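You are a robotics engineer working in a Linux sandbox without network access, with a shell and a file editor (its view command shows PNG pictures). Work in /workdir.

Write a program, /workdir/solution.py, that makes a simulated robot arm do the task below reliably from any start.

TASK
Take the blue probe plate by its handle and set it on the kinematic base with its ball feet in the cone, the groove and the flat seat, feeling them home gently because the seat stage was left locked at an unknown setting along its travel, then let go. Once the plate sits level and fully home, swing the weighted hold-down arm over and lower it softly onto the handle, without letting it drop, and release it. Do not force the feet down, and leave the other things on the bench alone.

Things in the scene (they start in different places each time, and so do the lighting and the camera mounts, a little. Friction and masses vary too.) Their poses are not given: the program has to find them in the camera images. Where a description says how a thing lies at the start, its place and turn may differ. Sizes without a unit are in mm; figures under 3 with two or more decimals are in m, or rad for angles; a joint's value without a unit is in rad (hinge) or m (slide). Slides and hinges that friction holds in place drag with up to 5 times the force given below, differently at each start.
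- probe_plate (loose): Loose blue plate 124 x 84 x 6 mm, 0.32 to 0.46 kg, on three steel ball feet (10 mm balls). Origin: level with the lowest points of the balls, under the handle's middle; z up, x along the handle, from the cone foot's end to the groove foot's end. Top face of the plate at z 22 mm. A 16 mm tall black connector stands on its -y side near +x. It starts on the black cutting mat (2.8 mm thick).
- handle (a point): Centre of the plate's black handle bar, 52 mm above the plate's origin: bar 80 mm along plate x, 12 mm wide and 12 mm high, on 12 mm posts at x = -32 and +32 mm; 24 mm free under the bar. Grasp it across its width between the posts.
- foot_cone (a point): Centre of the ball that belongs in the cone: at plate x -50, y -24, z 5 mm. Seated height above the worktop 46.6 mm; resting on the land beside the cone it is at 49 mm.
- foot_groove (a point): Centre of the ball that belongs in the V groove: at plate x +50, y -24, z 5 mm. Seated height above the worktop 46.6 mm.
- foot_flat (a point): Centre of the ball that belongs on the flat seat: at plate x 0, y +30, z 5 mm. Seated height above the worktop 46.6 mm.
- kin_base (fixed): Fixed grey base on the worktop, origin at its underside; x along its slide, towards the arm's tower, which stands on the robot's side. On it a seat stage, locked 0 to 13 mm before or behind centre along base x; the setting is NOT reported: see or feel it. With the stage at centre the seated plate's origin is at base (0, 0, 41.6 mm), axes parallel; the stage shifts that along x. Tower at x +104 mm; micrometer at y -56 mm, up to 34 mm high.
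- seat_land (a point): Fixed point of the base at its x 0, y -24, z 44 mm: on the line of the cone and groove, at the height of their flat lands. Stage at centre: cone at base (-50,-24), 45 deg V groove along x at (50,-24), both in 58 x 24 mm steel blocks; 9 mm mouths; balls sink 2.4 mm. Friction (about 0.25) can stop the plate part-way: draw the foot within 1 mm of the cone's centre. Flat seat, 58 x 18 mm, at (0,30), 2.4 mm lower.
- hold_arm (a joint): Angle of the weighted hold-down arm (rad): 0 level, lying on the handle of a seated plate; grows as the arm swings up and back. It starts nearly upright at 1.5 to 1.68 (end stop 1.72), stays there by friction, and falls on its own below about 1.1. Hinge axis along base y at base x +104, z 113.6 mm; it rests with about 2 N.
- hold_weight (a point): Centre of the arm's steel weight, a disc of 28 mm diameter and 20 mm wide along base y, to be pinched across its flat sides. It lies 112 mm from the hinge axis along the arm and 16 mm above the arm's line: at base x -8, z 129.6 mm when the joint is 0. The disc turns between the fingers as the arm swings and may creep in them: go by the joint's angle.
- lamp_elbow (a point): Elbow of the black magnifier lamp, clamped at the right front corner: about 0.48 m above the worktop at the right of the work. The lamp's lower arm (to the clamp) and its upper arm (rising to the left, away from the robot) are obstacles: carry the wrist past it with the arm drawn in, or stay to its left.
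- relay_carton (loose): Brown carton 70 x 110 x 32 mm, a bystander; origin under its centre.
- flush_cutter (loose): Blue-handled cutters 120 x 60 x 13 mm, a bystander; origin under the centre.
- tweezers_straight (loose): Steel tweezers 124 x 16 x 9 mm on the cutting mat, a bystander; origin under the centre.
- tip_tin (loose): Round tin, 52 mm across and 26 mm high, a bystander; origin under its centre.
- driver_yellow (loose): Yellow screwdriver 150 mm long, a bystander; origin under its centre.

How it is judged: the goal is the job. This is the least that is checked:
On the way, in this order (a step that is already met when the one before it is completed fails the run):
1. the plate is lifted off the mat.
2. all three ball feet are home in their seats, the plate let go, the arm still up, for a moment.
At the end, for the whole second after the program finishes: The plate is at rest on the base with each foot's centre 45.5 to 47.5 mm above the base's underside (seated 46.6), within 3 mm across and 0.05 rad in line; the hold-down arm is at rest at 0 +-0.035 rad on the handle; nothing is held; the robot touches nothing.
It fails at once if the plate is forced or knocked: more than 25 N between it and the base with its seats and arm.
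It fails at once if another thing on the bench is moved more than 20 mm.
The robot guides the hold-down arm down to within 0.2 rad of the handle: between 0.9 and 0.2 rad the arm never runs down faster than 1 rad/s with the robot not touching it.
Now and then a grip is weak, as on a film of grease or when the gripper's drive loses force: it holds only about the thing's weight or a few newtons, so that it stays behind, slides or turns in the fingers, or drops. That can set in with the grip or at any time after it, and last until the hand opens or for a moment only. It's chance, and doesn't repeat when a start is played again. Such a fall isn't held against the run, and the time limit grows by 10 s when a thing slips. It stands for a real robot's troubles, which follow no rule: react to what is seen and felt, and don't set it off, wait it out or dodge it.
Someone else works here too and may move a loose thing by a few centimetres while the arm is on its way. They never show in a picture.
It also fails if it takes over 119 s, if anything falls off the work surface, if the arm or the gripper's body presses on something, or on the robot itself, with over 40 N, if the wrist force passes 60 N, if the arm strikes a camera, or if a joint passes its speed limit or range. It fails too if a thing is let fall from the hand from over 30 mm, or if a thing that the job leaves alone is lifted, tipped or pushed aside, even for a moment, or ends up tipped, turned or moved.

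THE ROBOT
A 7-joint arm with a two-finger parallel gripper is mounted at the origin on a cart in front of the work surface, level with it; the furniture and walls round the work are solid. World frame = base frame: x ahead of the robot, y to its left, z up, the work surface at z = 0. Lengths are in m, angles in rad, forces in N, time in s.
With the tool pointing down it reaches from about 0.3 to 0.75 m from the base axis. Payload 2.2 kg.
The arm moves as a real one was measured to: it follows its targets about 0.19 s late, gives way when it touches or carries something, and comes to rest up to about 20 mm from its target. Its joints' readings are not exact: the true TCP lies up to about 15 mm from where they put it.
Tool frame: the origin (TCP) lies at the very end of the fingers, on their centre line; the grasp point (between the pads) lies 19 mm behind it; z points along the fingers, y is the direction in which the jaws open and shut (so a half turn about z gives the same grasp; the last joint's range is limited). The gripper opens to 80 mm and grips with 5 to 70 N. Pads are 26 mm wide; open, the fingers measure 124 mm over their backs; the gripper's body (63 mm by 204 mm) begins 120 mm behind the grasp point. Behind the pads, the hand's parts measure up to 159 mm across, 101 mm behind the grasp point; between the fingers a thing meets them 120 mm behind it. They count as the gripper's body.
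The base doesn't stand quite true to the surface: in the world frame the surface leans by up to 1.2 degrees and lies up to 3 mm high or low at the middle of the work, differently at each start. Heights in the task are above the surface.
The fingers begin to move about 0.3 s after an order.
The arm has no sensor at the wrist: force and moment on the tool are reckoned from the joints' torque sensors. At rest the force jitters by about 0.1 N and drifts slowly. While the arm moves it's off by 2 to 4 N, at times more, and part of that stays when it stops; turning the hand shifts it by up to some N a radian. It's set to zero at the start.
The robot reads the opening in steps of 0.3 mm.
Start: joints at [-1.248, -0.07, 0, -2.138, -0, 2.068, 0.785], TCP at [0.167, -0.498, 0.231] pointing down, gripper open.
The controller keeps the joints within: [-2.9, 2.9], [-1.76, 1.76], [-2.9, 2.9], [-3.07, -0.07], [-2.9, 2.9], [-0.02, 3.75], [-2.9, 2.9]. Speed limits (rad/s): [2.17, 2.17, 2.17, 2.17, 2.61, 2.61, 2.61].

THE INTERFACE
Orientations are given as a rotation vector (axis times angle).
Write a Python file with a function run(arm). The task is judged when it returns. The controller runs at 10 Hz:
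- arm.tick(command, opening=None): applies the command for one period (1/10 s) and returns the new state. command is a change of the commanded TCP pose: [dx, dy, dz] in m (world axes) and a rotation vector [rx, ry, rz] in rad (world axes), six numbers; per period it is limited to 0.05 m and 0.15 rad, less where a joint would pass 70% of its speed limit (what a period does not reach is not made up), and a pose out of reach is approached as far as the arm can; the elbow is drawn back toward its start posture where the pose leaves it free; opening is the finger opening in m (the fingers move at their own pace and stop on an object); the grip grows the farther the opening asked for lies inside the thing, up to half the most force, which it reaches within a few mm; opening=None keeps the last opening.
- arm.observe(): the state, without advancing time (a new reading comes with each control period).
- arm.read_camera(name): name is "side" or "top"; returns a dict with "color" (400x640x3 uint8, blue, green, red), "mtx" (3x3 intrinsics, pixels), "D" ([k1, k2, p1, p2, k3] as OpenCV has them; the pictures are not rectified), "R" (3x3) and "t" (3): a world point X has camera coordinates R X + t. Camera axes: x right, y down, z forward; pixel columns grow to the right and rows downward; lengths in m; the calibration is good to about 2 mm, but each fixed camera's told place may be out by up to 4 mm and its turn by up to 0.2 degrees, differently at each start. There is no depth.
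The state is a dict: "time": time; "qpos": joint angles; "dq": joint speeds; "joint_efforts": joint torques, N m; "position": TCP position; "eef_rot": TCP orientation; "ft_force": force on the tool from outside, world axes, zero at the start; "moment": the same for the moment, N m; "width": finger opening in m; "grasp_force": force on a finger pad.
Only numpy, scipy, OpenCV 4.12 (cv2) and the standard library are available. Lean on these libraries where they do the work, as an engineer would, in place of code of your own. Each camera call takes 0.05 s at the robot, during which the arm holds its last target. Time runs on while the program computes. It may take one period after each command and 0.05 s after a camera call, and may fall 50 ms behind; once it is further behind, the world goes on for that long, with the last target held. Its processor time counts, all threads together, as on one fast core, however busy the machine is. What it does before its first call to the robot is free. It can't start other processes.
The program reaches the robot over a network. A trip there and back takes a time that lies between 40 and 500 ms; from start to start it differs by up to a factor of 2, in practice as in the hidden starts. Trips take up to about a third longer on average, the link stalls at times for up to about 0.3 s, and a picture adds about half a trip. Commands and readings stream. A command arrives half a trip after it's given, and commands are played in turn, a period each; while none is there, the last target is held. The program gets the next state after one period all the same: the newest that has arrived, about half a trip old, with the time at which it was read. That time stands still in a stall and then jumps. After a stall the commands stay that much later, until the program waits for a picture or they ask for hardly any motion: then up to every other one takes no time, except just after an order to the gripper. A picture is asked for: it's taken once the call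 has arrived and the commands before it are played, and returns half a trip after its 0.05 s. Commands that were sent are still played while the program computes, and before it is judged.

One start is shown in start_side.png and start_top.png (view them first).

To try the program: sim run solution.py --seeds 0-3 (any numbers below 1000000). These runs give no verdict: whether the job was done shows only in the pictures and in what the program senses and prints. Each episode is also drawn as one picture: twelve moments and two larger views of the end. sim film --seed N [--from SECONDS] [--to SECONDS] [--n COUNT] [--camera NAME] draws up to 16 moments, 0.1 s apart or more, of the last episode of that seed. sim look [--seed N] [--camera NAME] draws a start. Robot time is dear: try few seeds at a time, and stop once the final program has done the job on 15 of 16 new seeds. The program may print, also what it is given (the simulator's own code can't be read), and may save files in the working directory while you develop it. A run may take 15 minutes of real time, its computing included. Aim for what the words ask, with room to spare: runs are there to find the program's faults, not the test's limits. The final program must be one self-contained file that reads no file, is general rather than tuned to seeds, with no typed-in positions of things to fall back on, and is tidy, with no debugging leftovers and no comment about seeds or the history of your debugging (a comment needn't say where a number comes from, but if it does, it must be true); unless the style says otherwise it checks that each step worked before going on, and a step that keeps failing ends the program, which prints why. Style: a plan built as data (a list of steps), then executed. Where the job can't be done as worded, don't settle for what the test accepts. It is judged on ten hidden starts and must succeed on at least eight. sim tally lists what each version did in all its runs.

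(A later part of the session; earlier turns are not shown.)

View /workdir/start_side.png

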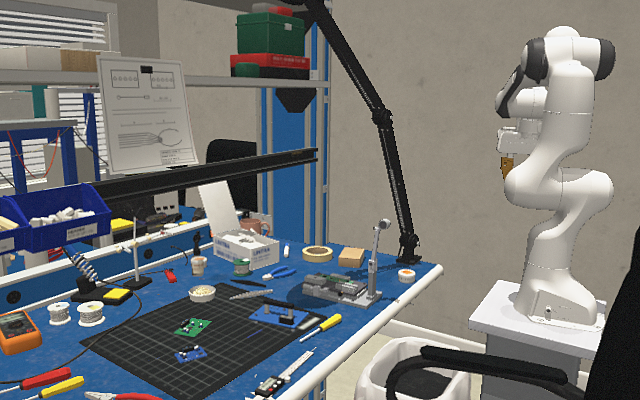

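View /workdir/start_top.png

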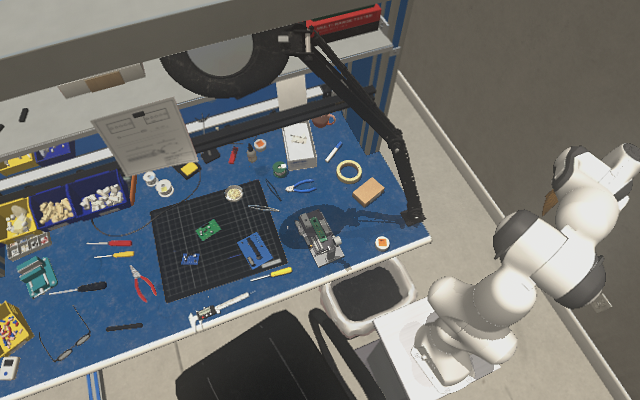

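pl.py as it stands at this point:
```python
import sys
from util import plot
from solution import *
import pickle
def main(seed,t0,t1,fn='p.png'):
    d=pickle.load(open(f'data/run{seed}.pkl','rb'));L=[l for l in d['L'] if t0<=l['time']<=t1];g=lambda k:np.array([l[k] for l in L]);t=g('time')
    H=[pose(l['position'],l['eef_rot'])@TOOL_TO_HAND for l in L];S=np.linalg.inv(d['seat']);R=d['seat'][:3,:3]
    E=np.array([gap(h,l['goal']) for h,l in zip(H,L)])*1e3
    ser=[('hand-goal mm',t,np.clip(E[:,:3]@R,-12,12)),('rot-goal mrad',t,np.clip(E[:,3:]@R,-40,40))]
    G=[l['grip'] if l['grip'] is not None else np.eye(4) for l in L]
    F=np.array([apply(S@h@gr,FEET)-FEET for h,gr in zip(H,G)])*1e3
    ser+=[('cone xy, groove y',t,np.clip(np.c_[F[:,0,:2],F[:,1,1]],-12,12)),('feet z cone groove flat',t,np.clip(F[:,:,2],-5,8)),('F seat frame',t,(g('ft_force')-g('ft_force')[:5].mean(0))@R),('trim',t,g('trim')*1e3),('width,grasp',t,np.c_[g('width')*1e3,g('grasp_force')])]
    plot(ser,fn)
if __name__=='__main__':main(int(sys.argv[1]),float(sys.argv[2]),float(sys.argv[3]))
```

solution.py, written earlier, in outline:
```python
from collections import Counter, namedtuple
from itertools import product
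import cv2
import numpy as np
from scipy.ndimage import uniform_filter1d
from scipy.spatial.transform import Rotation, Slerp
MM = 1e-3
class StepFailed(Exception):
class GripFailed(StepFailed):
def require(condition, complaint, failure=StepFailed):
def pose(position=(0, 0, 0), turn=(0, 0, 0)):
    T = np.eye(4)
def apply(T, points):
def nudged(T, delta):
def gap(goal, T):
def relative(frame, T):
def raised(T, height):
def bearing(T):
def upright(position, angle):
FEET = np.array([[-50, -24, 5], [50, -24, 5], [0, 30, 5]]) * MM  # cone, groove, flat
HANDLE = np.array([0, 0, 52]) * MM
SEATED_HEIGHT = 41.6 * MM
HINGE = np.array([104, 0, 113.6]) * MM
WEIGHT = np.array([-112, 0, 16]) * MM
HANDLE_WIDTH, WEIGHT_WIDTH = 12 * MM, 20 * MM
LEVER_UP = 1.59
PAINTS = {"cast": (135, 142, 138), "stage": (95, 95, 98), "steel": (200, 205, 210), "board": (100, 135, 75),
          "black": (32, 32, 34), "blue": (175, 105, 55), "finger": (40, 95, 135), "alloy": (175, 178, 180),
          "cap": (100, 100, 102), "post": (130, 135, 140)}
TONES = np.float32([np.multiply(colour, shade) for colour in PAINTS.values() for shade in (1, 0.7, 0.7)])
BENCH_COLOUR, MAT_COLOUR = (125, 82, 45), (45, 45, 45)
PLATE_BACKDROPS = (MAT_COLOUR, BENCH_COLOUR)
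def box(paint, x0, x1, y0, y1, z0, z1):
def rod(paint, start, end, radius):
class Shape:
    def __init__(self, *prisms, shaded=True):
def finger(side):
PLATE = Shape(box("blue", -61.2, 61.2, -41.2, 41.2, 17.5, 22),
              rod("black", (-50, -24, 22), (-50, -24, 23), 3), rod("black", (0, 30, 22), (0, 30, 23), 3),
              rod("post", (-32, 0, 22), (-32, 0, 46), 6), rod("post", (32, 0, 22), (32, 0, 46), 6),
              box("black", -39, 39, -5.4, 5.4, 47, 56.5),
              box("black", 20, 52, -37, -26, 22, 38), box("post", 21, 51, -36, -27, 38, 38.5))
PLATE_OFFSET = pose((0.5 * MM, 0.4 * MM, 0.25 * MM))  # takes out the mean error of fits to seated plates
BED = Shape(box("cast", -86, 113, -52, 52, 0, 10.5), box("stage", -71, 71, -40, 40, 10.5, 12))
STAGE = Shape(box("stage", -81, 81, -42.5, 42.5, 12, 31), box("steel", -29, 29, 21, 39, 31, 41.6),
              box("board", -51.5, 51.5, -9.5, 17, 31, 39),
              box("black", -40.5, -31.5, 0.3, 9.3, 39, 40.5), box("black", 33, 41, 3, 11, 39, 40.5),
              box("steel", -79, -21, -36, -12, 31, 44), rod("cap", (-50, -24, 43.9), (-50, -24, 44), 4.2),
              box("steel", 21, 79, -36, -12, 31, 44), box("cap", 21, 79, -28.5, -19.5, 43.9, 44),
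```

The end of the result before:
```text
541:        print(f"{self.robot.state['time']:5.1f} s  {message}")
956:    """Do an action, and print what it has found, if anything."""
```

```bash
cd /workdir && source inj.sh; inj 14 "[('lower_lever',1,-1,.0199),('lower_lever',48,4,.03)]"; cp g.log g14.log; inj 111 "[('align_plate',5,4,.02)]"
```

```text
seed 14: ran (112.44 s, 4.22 s of it while the program computed)
  peaks (forces smoothed over 0.04 s; joint_speed as a share of its limit): {'wrist_N': 11.3, 'joint_speed': 0.5}
  printed:
    5.4 -- find_plate
    6.9 plate [  47.4 -200.   -38.    11.6   -8.4 -570.4] 0.88
    11.6 plate [  46.4 -200.5  -38.2   -4.7    4.3 -557.1] 0.86
    22.6 plate [  1.5  -4.8  24.6 -12.  -13.3   0.5] 0.83
    26.1 plate [  2.   -0.8  11.3   0.1 -43.6   3.2] 0.84
    37.7 plate [ -0.4   1.5   0.5  -2.3 -27.7  34.6] 0.83
    37.7  37.6 s  feel_home failed: the plate is not home, feet seen up to 3.3 mm aside of their seats and +2.0 mm above
    37.7 -- lift_off_seats
    41.8 plate [   5.     2.2   11.7    8.5 -110.8  -42.6] 0.79
    44.6 plate [  3.9   0.5  12.8   1.2 -59.1  -0.1] 0.8
    55.9 plate [-0.2 -0.2 -0.4 -0.2  3.9 10.1] 0.87
    55.9  55.8 s  feel_home: feet seen up to 0.7 mm aside of their seats and -0.2 mm above
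    60.4 lever 1.605
    60.5 plate [ 0.  -0.3 -0.3  0.  -2.   3.9] 0.82
    60.5  60.3 s  inspect_plate: feet seen up to 0.4 mm aside of their seats and -0.2 mm above; hold-down arm at 1.605 rad
    68.4 INJECT lower_lever
    69.8  69.8 s  lower_lever failed: the weight is not between the fingers
    69.8 -- open_from_weight
    71.9 -- stand_back
    73.9 -- find_lever
    74.9 lever 1.585
    75.7 lever 1.584
    75.8 plate [ 0.3 -0.2 -0.3  0.  -2.1  1.7] 0.82
    75.8  75.6 s  inspect_plate: feet seen up to 0.3 mm aside of their seats and -0.2 mm above; hold-down arm at 1.584 rad
    86.7 INJECT lower_lever
    87.4  87.4 s  lower_lever failed: the weight is not between the fingers
    87.4 -- open_from_weight
    89.4 -- stand_back
    90.7 -- find_lever
    91.7 lever 0.385
    92.5 lever 0.384
    92.6 plate [ 0.  -0.2 -0.4  0.  -3.3  3.7] 0.82
    92.6  92.4 s  inspect_plate: feet seen up to 0.4 mm aside of their seats and -0.2 mm above; hold-down arm at 0.384 rad
    102.2 lever 0.126
    106.7 lever -0.03
    106.7 -- open_from_weight
    108.7 -- stand_back
    110.9 lever -0.018
    111.0 plate [ 0.  -0.2 -0.3  0.  -2.6  4.8] 0.85
    111.0 110.9 s  inspect_result: feet seen up to 0.5 mm aside of their seats and -0.2 mm above; hold-down arm at -0.018 rad
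    111.0 110.9 s  Done: the plate is seated and the hold-down arm rests on its handle.
seed 14 drawn, picture: /workdir/pics/film_80_14.png
1 run
14 grasp_h z2.6 |3.8|; carry_p z0.2 |6.1|; align_p z1.2 |2.2|; feel_ho z11.5 |12.7|; align_p z2.2 |2.8|; feel_ho z12.0 |13.4|; grasp_w z1.7 |4.0|; lower_l z0.1 |2.1|; grasp_w z0.8 |4.6|; lower_l z5.3 |6.6|; grasp_w z2.4 |3.8|; lower_l z6.9 |7.5|; rest_le z2.7 |2.8|
seed 111: ran (94.44 s, 3.98 s of it while the program computed)
  peaks (forces smoothed over 0.04 s; joint_speed as a share of its limit): {'wrist_N': 10.15, 'joint_speed': 0.5}
  printed:
    5.2 -- find_plate
    6.7 plate [  -7.9 -275.6  -38.5   -1.6   -0.8  117.4] 0.91
    11.3 plate [  -8.1 -276.   -38.6  -10.     4.1  127.6] 0.91
    20.5 plate [ 0.2  2.6 25.3  1.9 -6.8  9.6] 0.9
    20.9 INJECT align_plate
    21.5  21.5 s  align_plate failed: the handle is not between the fingers
    21.5 -- let_go_of_plate
    26.3 plate [ 0.3 -0.4 -0.6 -9.6 -2.3  2.6] 0.89
    32.5 plate [ 0.2  1.6 26.8  2.4  0.1  3. ] 0.91
    36.1 plate [  1.1  -0.3   9.8   1.7 -47.7 -11.8] 0.88
    48.3 plate [ -0.2   2.2  -0.1  -0.3 -26.1  16.6] 0.88
    48.3  48.1 s  feel_home failed: the plate is not home, feet seen up to 3.0 mm aside of their seats and +1.2 mm above
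    48.3 -- lift_off_seats
    52.0 plate [  2.5   0.1  14.6  -2.  -42.3 -10.1] 0.86
    55.0 plate [  3.   -1.   12.3  -2.6 -42.7   3.8] 0.87
    65.8 plate [  0.2   0.6  -0.5  -0.2 -12.4   7.1] 0.89
    65.8  65.7 s  feel_home: feet seen up to 1.0 mm aside of their seats and +0.1 mm above
    70.2 lever 1.52
    70.4 plate [ 0.5 -0.1 -0.5 -0.1 -3.6  4.9] 0.89
    70.4  70.2 s  inspect_plate: feet seen up to 0.6 mm aside of their seats and -0.3 mm above; hold-down arm at 1.520 rad
    83.4 lever 0.145
    88.6 lever -0.023
    88.6 -- open_from_weight
    90.6 -- stand_back
    92.9 lever -0.017
    93.0 plate [ 0.3  0.4 -0.7 -0.  -1.   1.9] 0.88
    93.0  92.9 s  inspect_result: feet seen up to 0.5 mm aside of their seats and -0.6 mm above; hold-down arm at -0.017 rad
    93.0  92.9 s  Done: the plate is seated and the hold-down arm rests on its handle.
seed 111 drawn, picture: /workdir/pics/film_81_111.png
1 run
111 grasp_h z1.0 |3.9|; carry_p z0.8 |8.4|; align_p z2.4 |3.3|; grasp_h z3.5 |3.6|; carry_p z0.0 |4.7|; align_p z1.0 |3.0|; feel_ho z11.3 |12.3|; align_p z0.0 |1.5|; feel_ho z12.3 |13.6|; grasp_w z2.4 |5.6|; lower_l z5.5 |6.4|; rest_le z3.0 |3.5|
```

```bash
cd /workdir && python3 pl.py 14 27 38 && cp p.png p1.png && python3 pl.py 111 37 48.5
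```

View /workdir/p1.png

View /workdir/p.png

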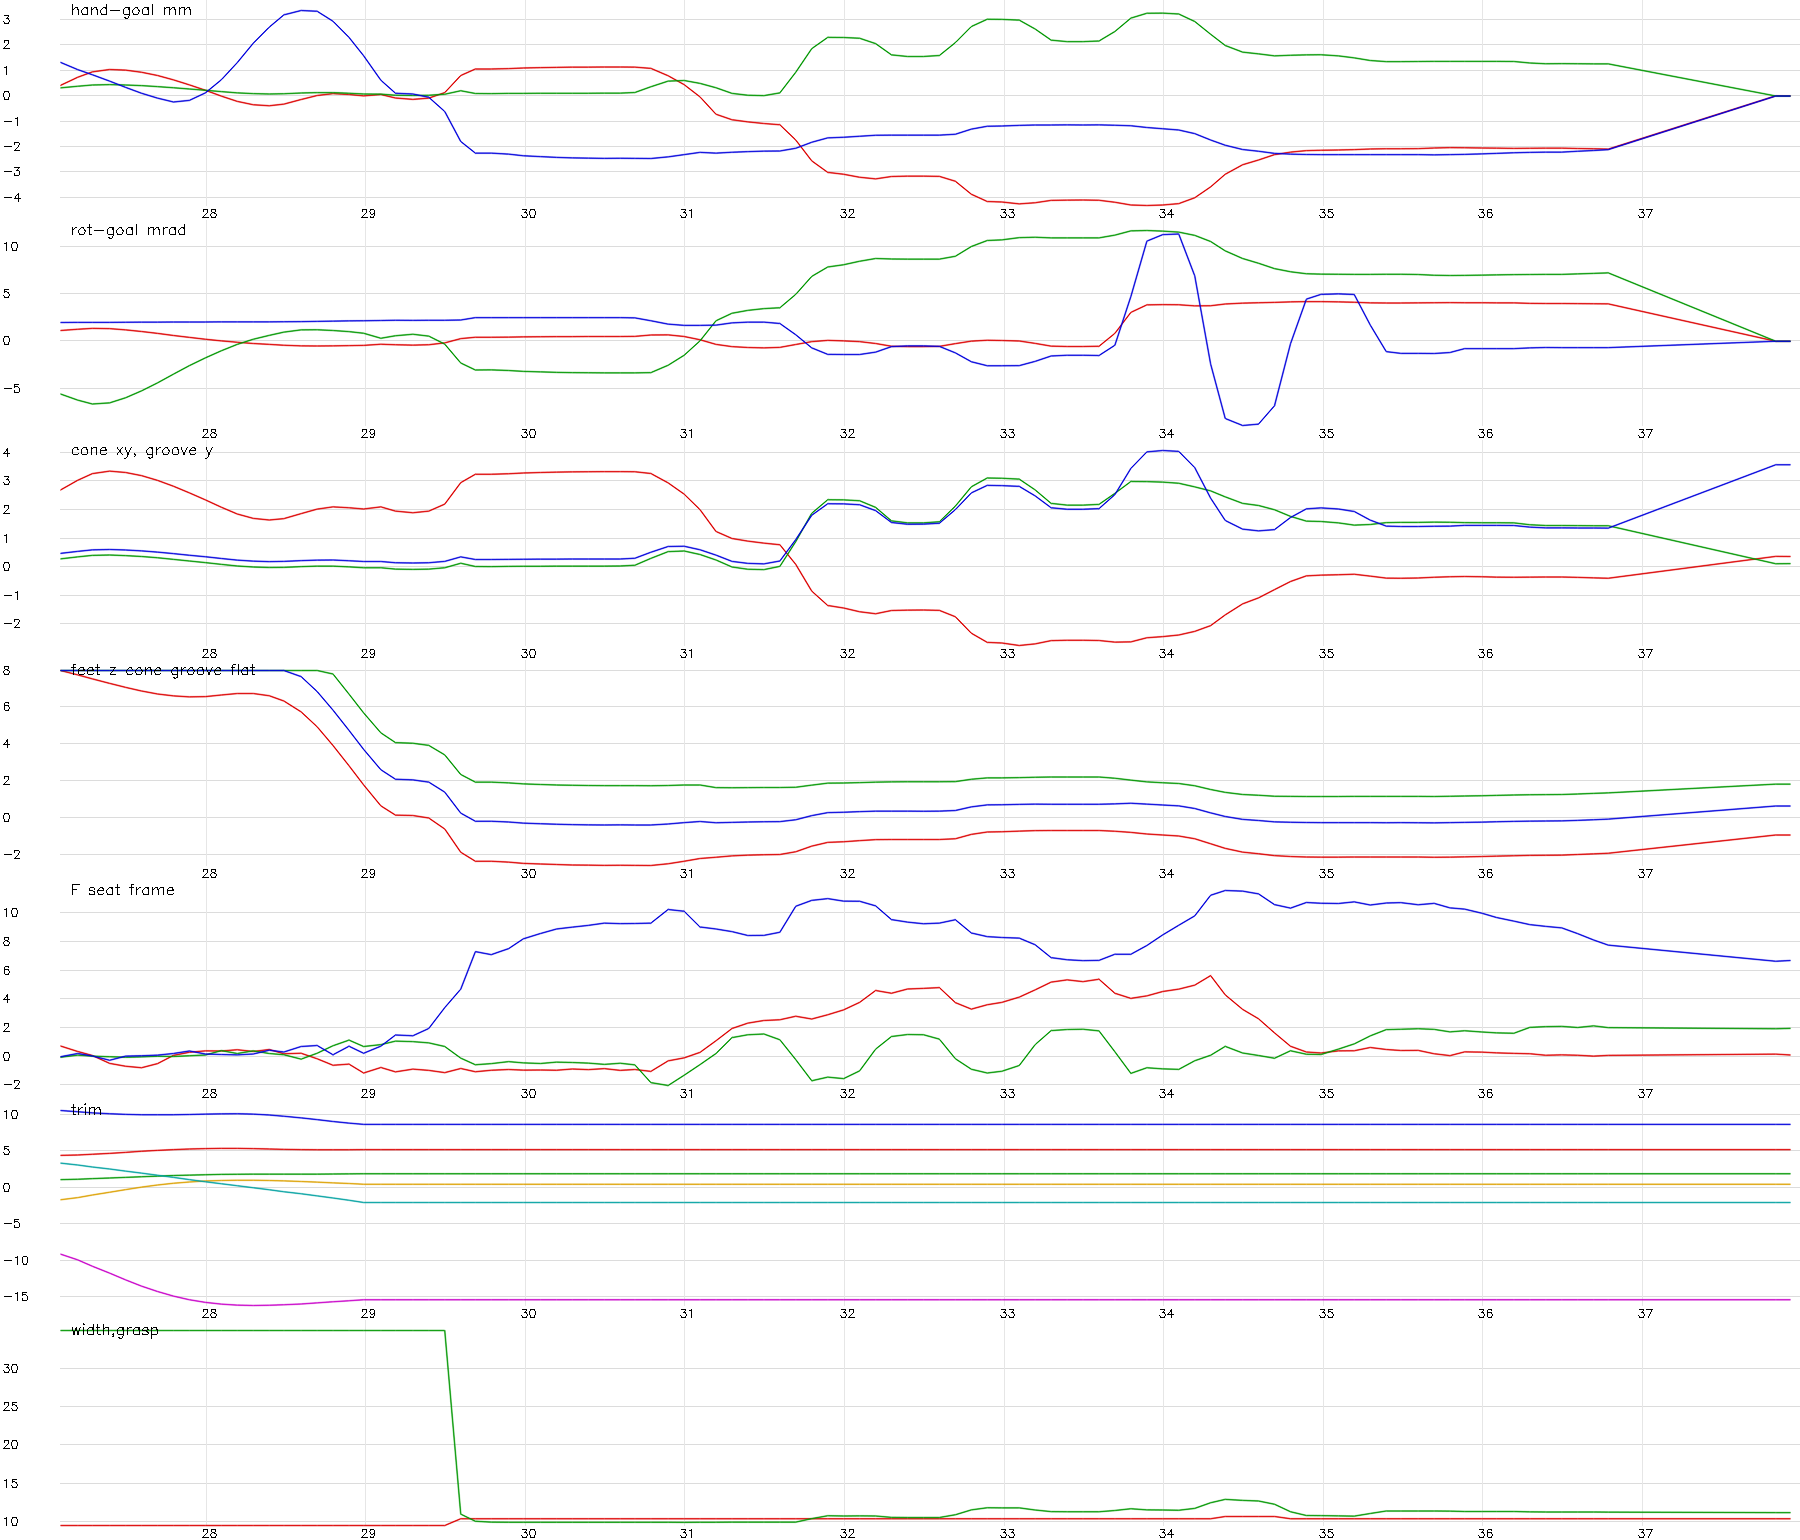

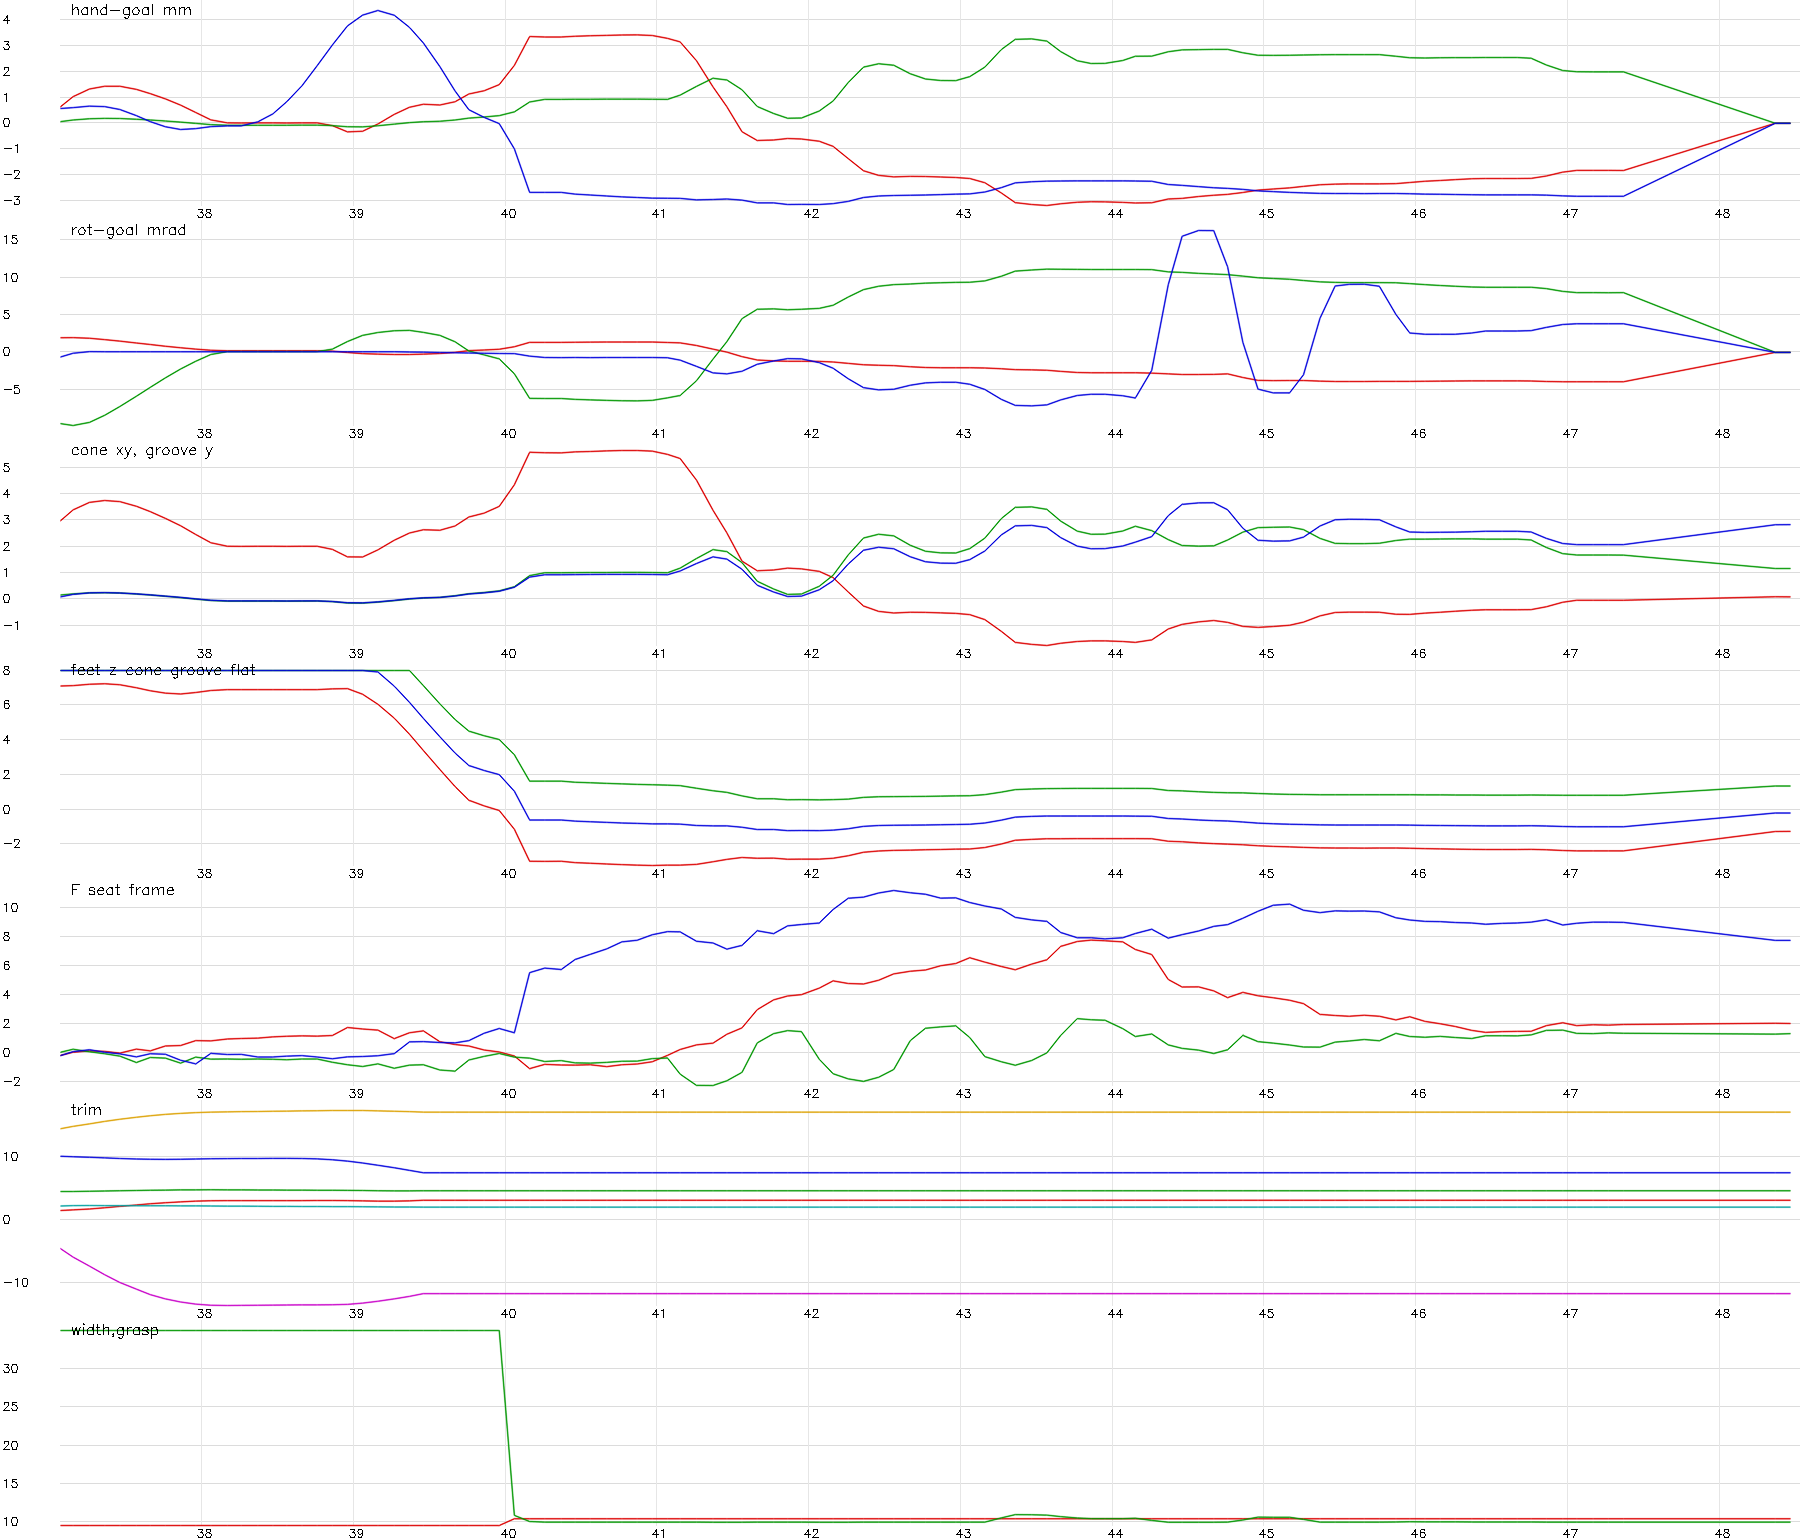

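```bash
cd /workdir && cat off.py; cat > ps.py <<'E'
import pickle,glob,numpy as np,os
from solution import *
np.set_printoptions(suppress=True,linewidth=200,precision=1)
for f in sorted(glob.glob('data/run*.pkl'),key=os.path.getmtime):
    d=pickle.load(open(f,'rb'));P=d['P'];last=None;print(f)
    if 'shifts' not in d: continue
    for k in range(0,len(P)-2,2):
        pl=P[k+2][4]
        if pl is None: continue
        r=relative(d['seat'],pl)*1e3
        if (last is None or np.abs(r-last).max()>1e-6) and np.abs(r[:3]).max()<5:
            c,g,_=(apply(np.linalg.inv(d['seat'])@pl,FEET)-FEET)*1e3
            print('   t%.0f'%P[k][2]['time'],'held' if P[k][2]['width']<.015 else 'FREE',r,'cone',c,'groove',g[1:])
        last=r
E
python3 ps.py
```

```text
import pickle,numpy as np,cv2
import solution as S
from solution import *
S.print=lambda *a:None
np.set_printoptions(suppress=True,linewidth=200)
class Replay:
    def __init__(s,P):s.P=P;s.i=0
    def observe(s):return s.P[max(s.i-1,0)][2]
    def read_camera(s,n):s.i+=1;return s.P[s.i-1][1]
_c={}
def load(seed):
    if seed not in _c:
        d=pickle.load(open(f'data/run{seed}.pkl','rb'));j=Job(Replay(d['P']));j.find_base();_c[seed]=d,j
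    return _c[seed]
def at(seed,t):
    d,j=load(seed);P=d['P'];i=min(range(0,len(P),2),key=lambda i:abs(P[i+1][2]['time']-t))
    j.robot.arm.i=i;j.hand_error=P[min(i+2,len(P)-1)][3].copy();j.grip=P[i][5];j.plate=P[i][4];return j
def show(v,P,k=7):
    c=Comparison(v,P,1);a=colour_in(v.draw(P,c.window),c.tones,c.backdrop);b=v.image[c.window]
    m=np.zeros_like(b);m[c.used]=np.abs(c.miss)*1500
    f=lambda im:cv2.resize(np.uint8(np.clip(im*1.3,0,255)),None,fx=k,fy=k,interpolation=cv2.INTER_CUBIC)
    return np.hstack([f(b),f(np.where(c.hidden,0,a)),f(m)])
def sheet(ims,n,fn='v.png'):
    h=max(i.shape[0] for i in ims);ims=[cv2.copyMakeBorder(i,0,h-i.shape[0],0,0,0) for i in ims]
    rows=[np.hstack(ims[i:i+n]) for i in range(0,len(ims),n)];w=max(r.shape[1] for r in rows)
    cv2.imwrite(fn,np.vstack([cv2.copyMakeBorder(r,0,0,0,w-r.shape[1],0) for r in rows]))
data/run0.pkl
   t45 held [ 0.8 -0.8  0.8  5.3 -1.   6. ] cone [ 0.9 -1.1  0.6] groove [-0.5  0.7]
   t56 held [ 0.7 -0.5  1.5 31.1 -1.9  8.2] cone [ 0.9 -1.   0.6] groove [-0.2  0.8]
data/run2.pkl
   t40 held [-0.6  0.4  0.5 -6.   6.4  7.5] cone [-0.4  0.   1. ] groove [0.8 0.4]
   t44 FREE [ 0.1  0.3  0.3 -4.   4.7 11.7] cone [ 0.4 -0.2  0.7] groove [1.  0.2]
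data/run3.pkl
   t35 held [ 0.9  0.9  0.8 22.4 -3.3  6.6] cone [1.  0.5 0.1] groove [1.1 0.5]
   t40 FREE [ 0.7  1.3  0.8 26.3 -5.4  2.8] cone [ 0.7  1.  -0.1] groove [1.3 0.5]
data/run4.pkl
   t36 held [ 1.   0.6  0.1  0.  -7.4 -6.8] cone [ 0.8  1.  -0.3] groove [0.3 0.4]
   t41 FREE [ 0.5 -0.3  0.2  0.  -9.   0.1] cone [ 0.4 -0.3 -0.3] groove [-0.3  0.6]
data/run6.pkl
   t38 held [ 0.1 -0.9  0.4 -0.1  7.2  8.8] cone [ 0.3 -1.3  0.8] groove [-0.4  0. ]
   t43 FREE [ 0.1 -0.7  0.3  0.  15.5 16.7] cone [ 0.6 -1.6  1.1] groove [ 0.1 -0.4]
data/run7.pkl
   t37 held [-0.5  0.  -0.1 -0.1 -0.4  1.2] cone [-0.5 -0.1 -0.1] groove [ 0.1 -0. ]
   t41 FREE [-0.7 -0.2  0.1 -0.   7.9  2.9] cone [-0.6 -0.3  0.5] groove [-0.  -0.3]
data/run8.pkl
   t39 held [-0.4  0.5  0.4 -0.3 -5.7 14.8] cone [-0.1 -0.3  0.1] groove [1.2 0.7]
   t43 FREE [-0.2 -0.4  0.2 -0.1  6.9  8.6] cone [ 0.  -0.9  0.5] groove [-0.  -0.2]
data/run9.pkl
   t56 held [-0.2 -0.5 -0.1 -0.2 -0.1 12.6] cone [ 0.1 -1.1 -0.1] groove [ 0.2 -0.1]
   t60 FREE [-0.1 -1.1  0.4  0.   2.6 17.3] cone [ 0.4 -1.9  0.5] groove [-0.2  0.3]
data/run10.pkl
   t34 held [-0.3 -0.4 -0.  -0.2  7.4 10.2] cone [-0.1 -0.9  0.3] groove [ 0.2 -0.4]
   t38 FREE [-0.7 -0.2 -0.2  0.  10.7  9.3] cone [-0.4 -0.7  0.3] groove [ 0.3 -0.7]
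data/run12.pkl
   t37 held [-0.2 -0.8  0.1 -0.2  7.5 11.6] cone [ 0.2 -1.3  0.5] groove [-0.2 -0.2]
   t41 FREE [-0.3 -0.7  0.2 -0.   8.9 11.7] cone [ 0.  -1.3  0.7] groove [-0.1 -0.2]
data/run11.pkl
   t36 held [ 0.   0.1  0.2 -0.1  6.1  4. ] cone [ 0.2 -0.1  0.5] groove [ 0.3 -0.1]
   t40 FREE [ 0.  -0.2  0.1  0.   4.9  8.6] cone [ 0.2 -0.6  0.3] groove [ 0.3 -0.2]
data/run13.pkl
   t37 held [ 0.1 -0.5  0.  -0.1  1.2  6.8] cone [ 0.2 -0.8  0.1] groove [-0.2 -0. ]
   t41 FREE [-0.1 -0.6  0.1  0.   6.3 11. ] cone [ 0.2 -1.2  0.5] groove [-0.1 -0.2]
data/run5.pkl
   t54 held [-0.   0.3 -0.1  0.1 -5.  -4. ] cone [-0.2  0.5 -0.3] groove [0.1 0.2]
   t59 FREE [-0.1 -0.  -0.2 -0.1 -5.2  2.5] cone [-0.1 -0.2 -0.5] groove [0.1 0. ]
   t75 FREE [-0.3  0.1 -0.3 -0.  -8.   4. ] cone [-0.2 -0.1 -0.7] groove [0.3 0.1]
data/run1.pkl
   t83 held [-0.7  0.6 -0.6  0.  -2.8 -0.9] cone [-0.7  0.7 -0.7] groove [ 0.6 -0.4]
   t87 FREE [-0.6  0.5 -0.7 -0.  -5.2 -2.1] cone [-0.6  0.6 -0.9] groove [ 0.3 -0.4]
   t101 FREE [-0.3  0.3 -0.6 -0.  -8.  -3.9] cone [-0.4  0.5 -1. ] groove [ 0.1 -0.2]
data/run129.pkl
   t41 held [-0.3  0.3 -1.   0.  -2.5 -2.9] cone [-0.4  0.5 -1.1] groove [ 0.2 -0.8]
   t45 FREE [-0.   0.  -0.8 -0.  -5.4 -5.1] cone [-0.2  0.3 -1. ] groove [-0.2 -0.5]
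data/run123.pkl
   t37 held [-0.8  1.  -0.7 -0.1 -4.1  3.4] cone [-0.7  0.8 -0.9] groove [ 1.1 -0.5]
   t41 FREE [-0.5 -0.  -0.4 -0.1 -2.3 15.6] cone [-0.1 -0.8 -0.5] groove [ 0.8 -0.3]
data/run14.pkl
   t37 held [ -0.4   1.5   0.5  -2.3 -27.7  34.6] cone [ 0.4 -0.2 -0.8] groove [3.3 2. ]
   t55 held [-0.2 -0.2 -0.4 -0.2  3.9 10.1] cone [ 0.1 -0.7 -0.2] groove [ 0.3 -0.6]
   t60 FREE [ 0.  -0.3 -0.3  0.  -2.   3.9] cone [ 0.1 -0.4 -0.4] groove [-0.1 -0.2]
   t75 FREE [ 0.3 -0.2 -0.3  0.  -2.1  1.7] cone [ 0.3 -0.3 -0.4] groove [-0.1 -0.2]
   t92 FREE [ 0.  -0.2 -0.4  0.  -3.3  3.7] cone [ 0.1 -0.4 -0.5] groove [-0.  -0.2]
data/run111.pkl
   t26 FREE [ 0.3 -0.4 -0.6 -9.6 -2.3  2.6] cone [ 0.4 -0.4 -0.5] groove [-0.2 -0.3]
   t48 held [ -0.2   2.2  -0.1  -0.3 -26.1  16.6] cone [ 0.1  1.4 -1.4] groove [3.  1.2]
   t65 held [  0.2   0.6  -0.5  -0.2 -12.4   7.1] cone [ 0.3  0.3 -1.1] groove [1.  0.1]
   t70 FREE [ 0.5 -0.1 -0.5 -0.1 -3.6  4.9] cone [ 0.6 -0.4 -0.7] groove [ 0.1 -0.3]
```

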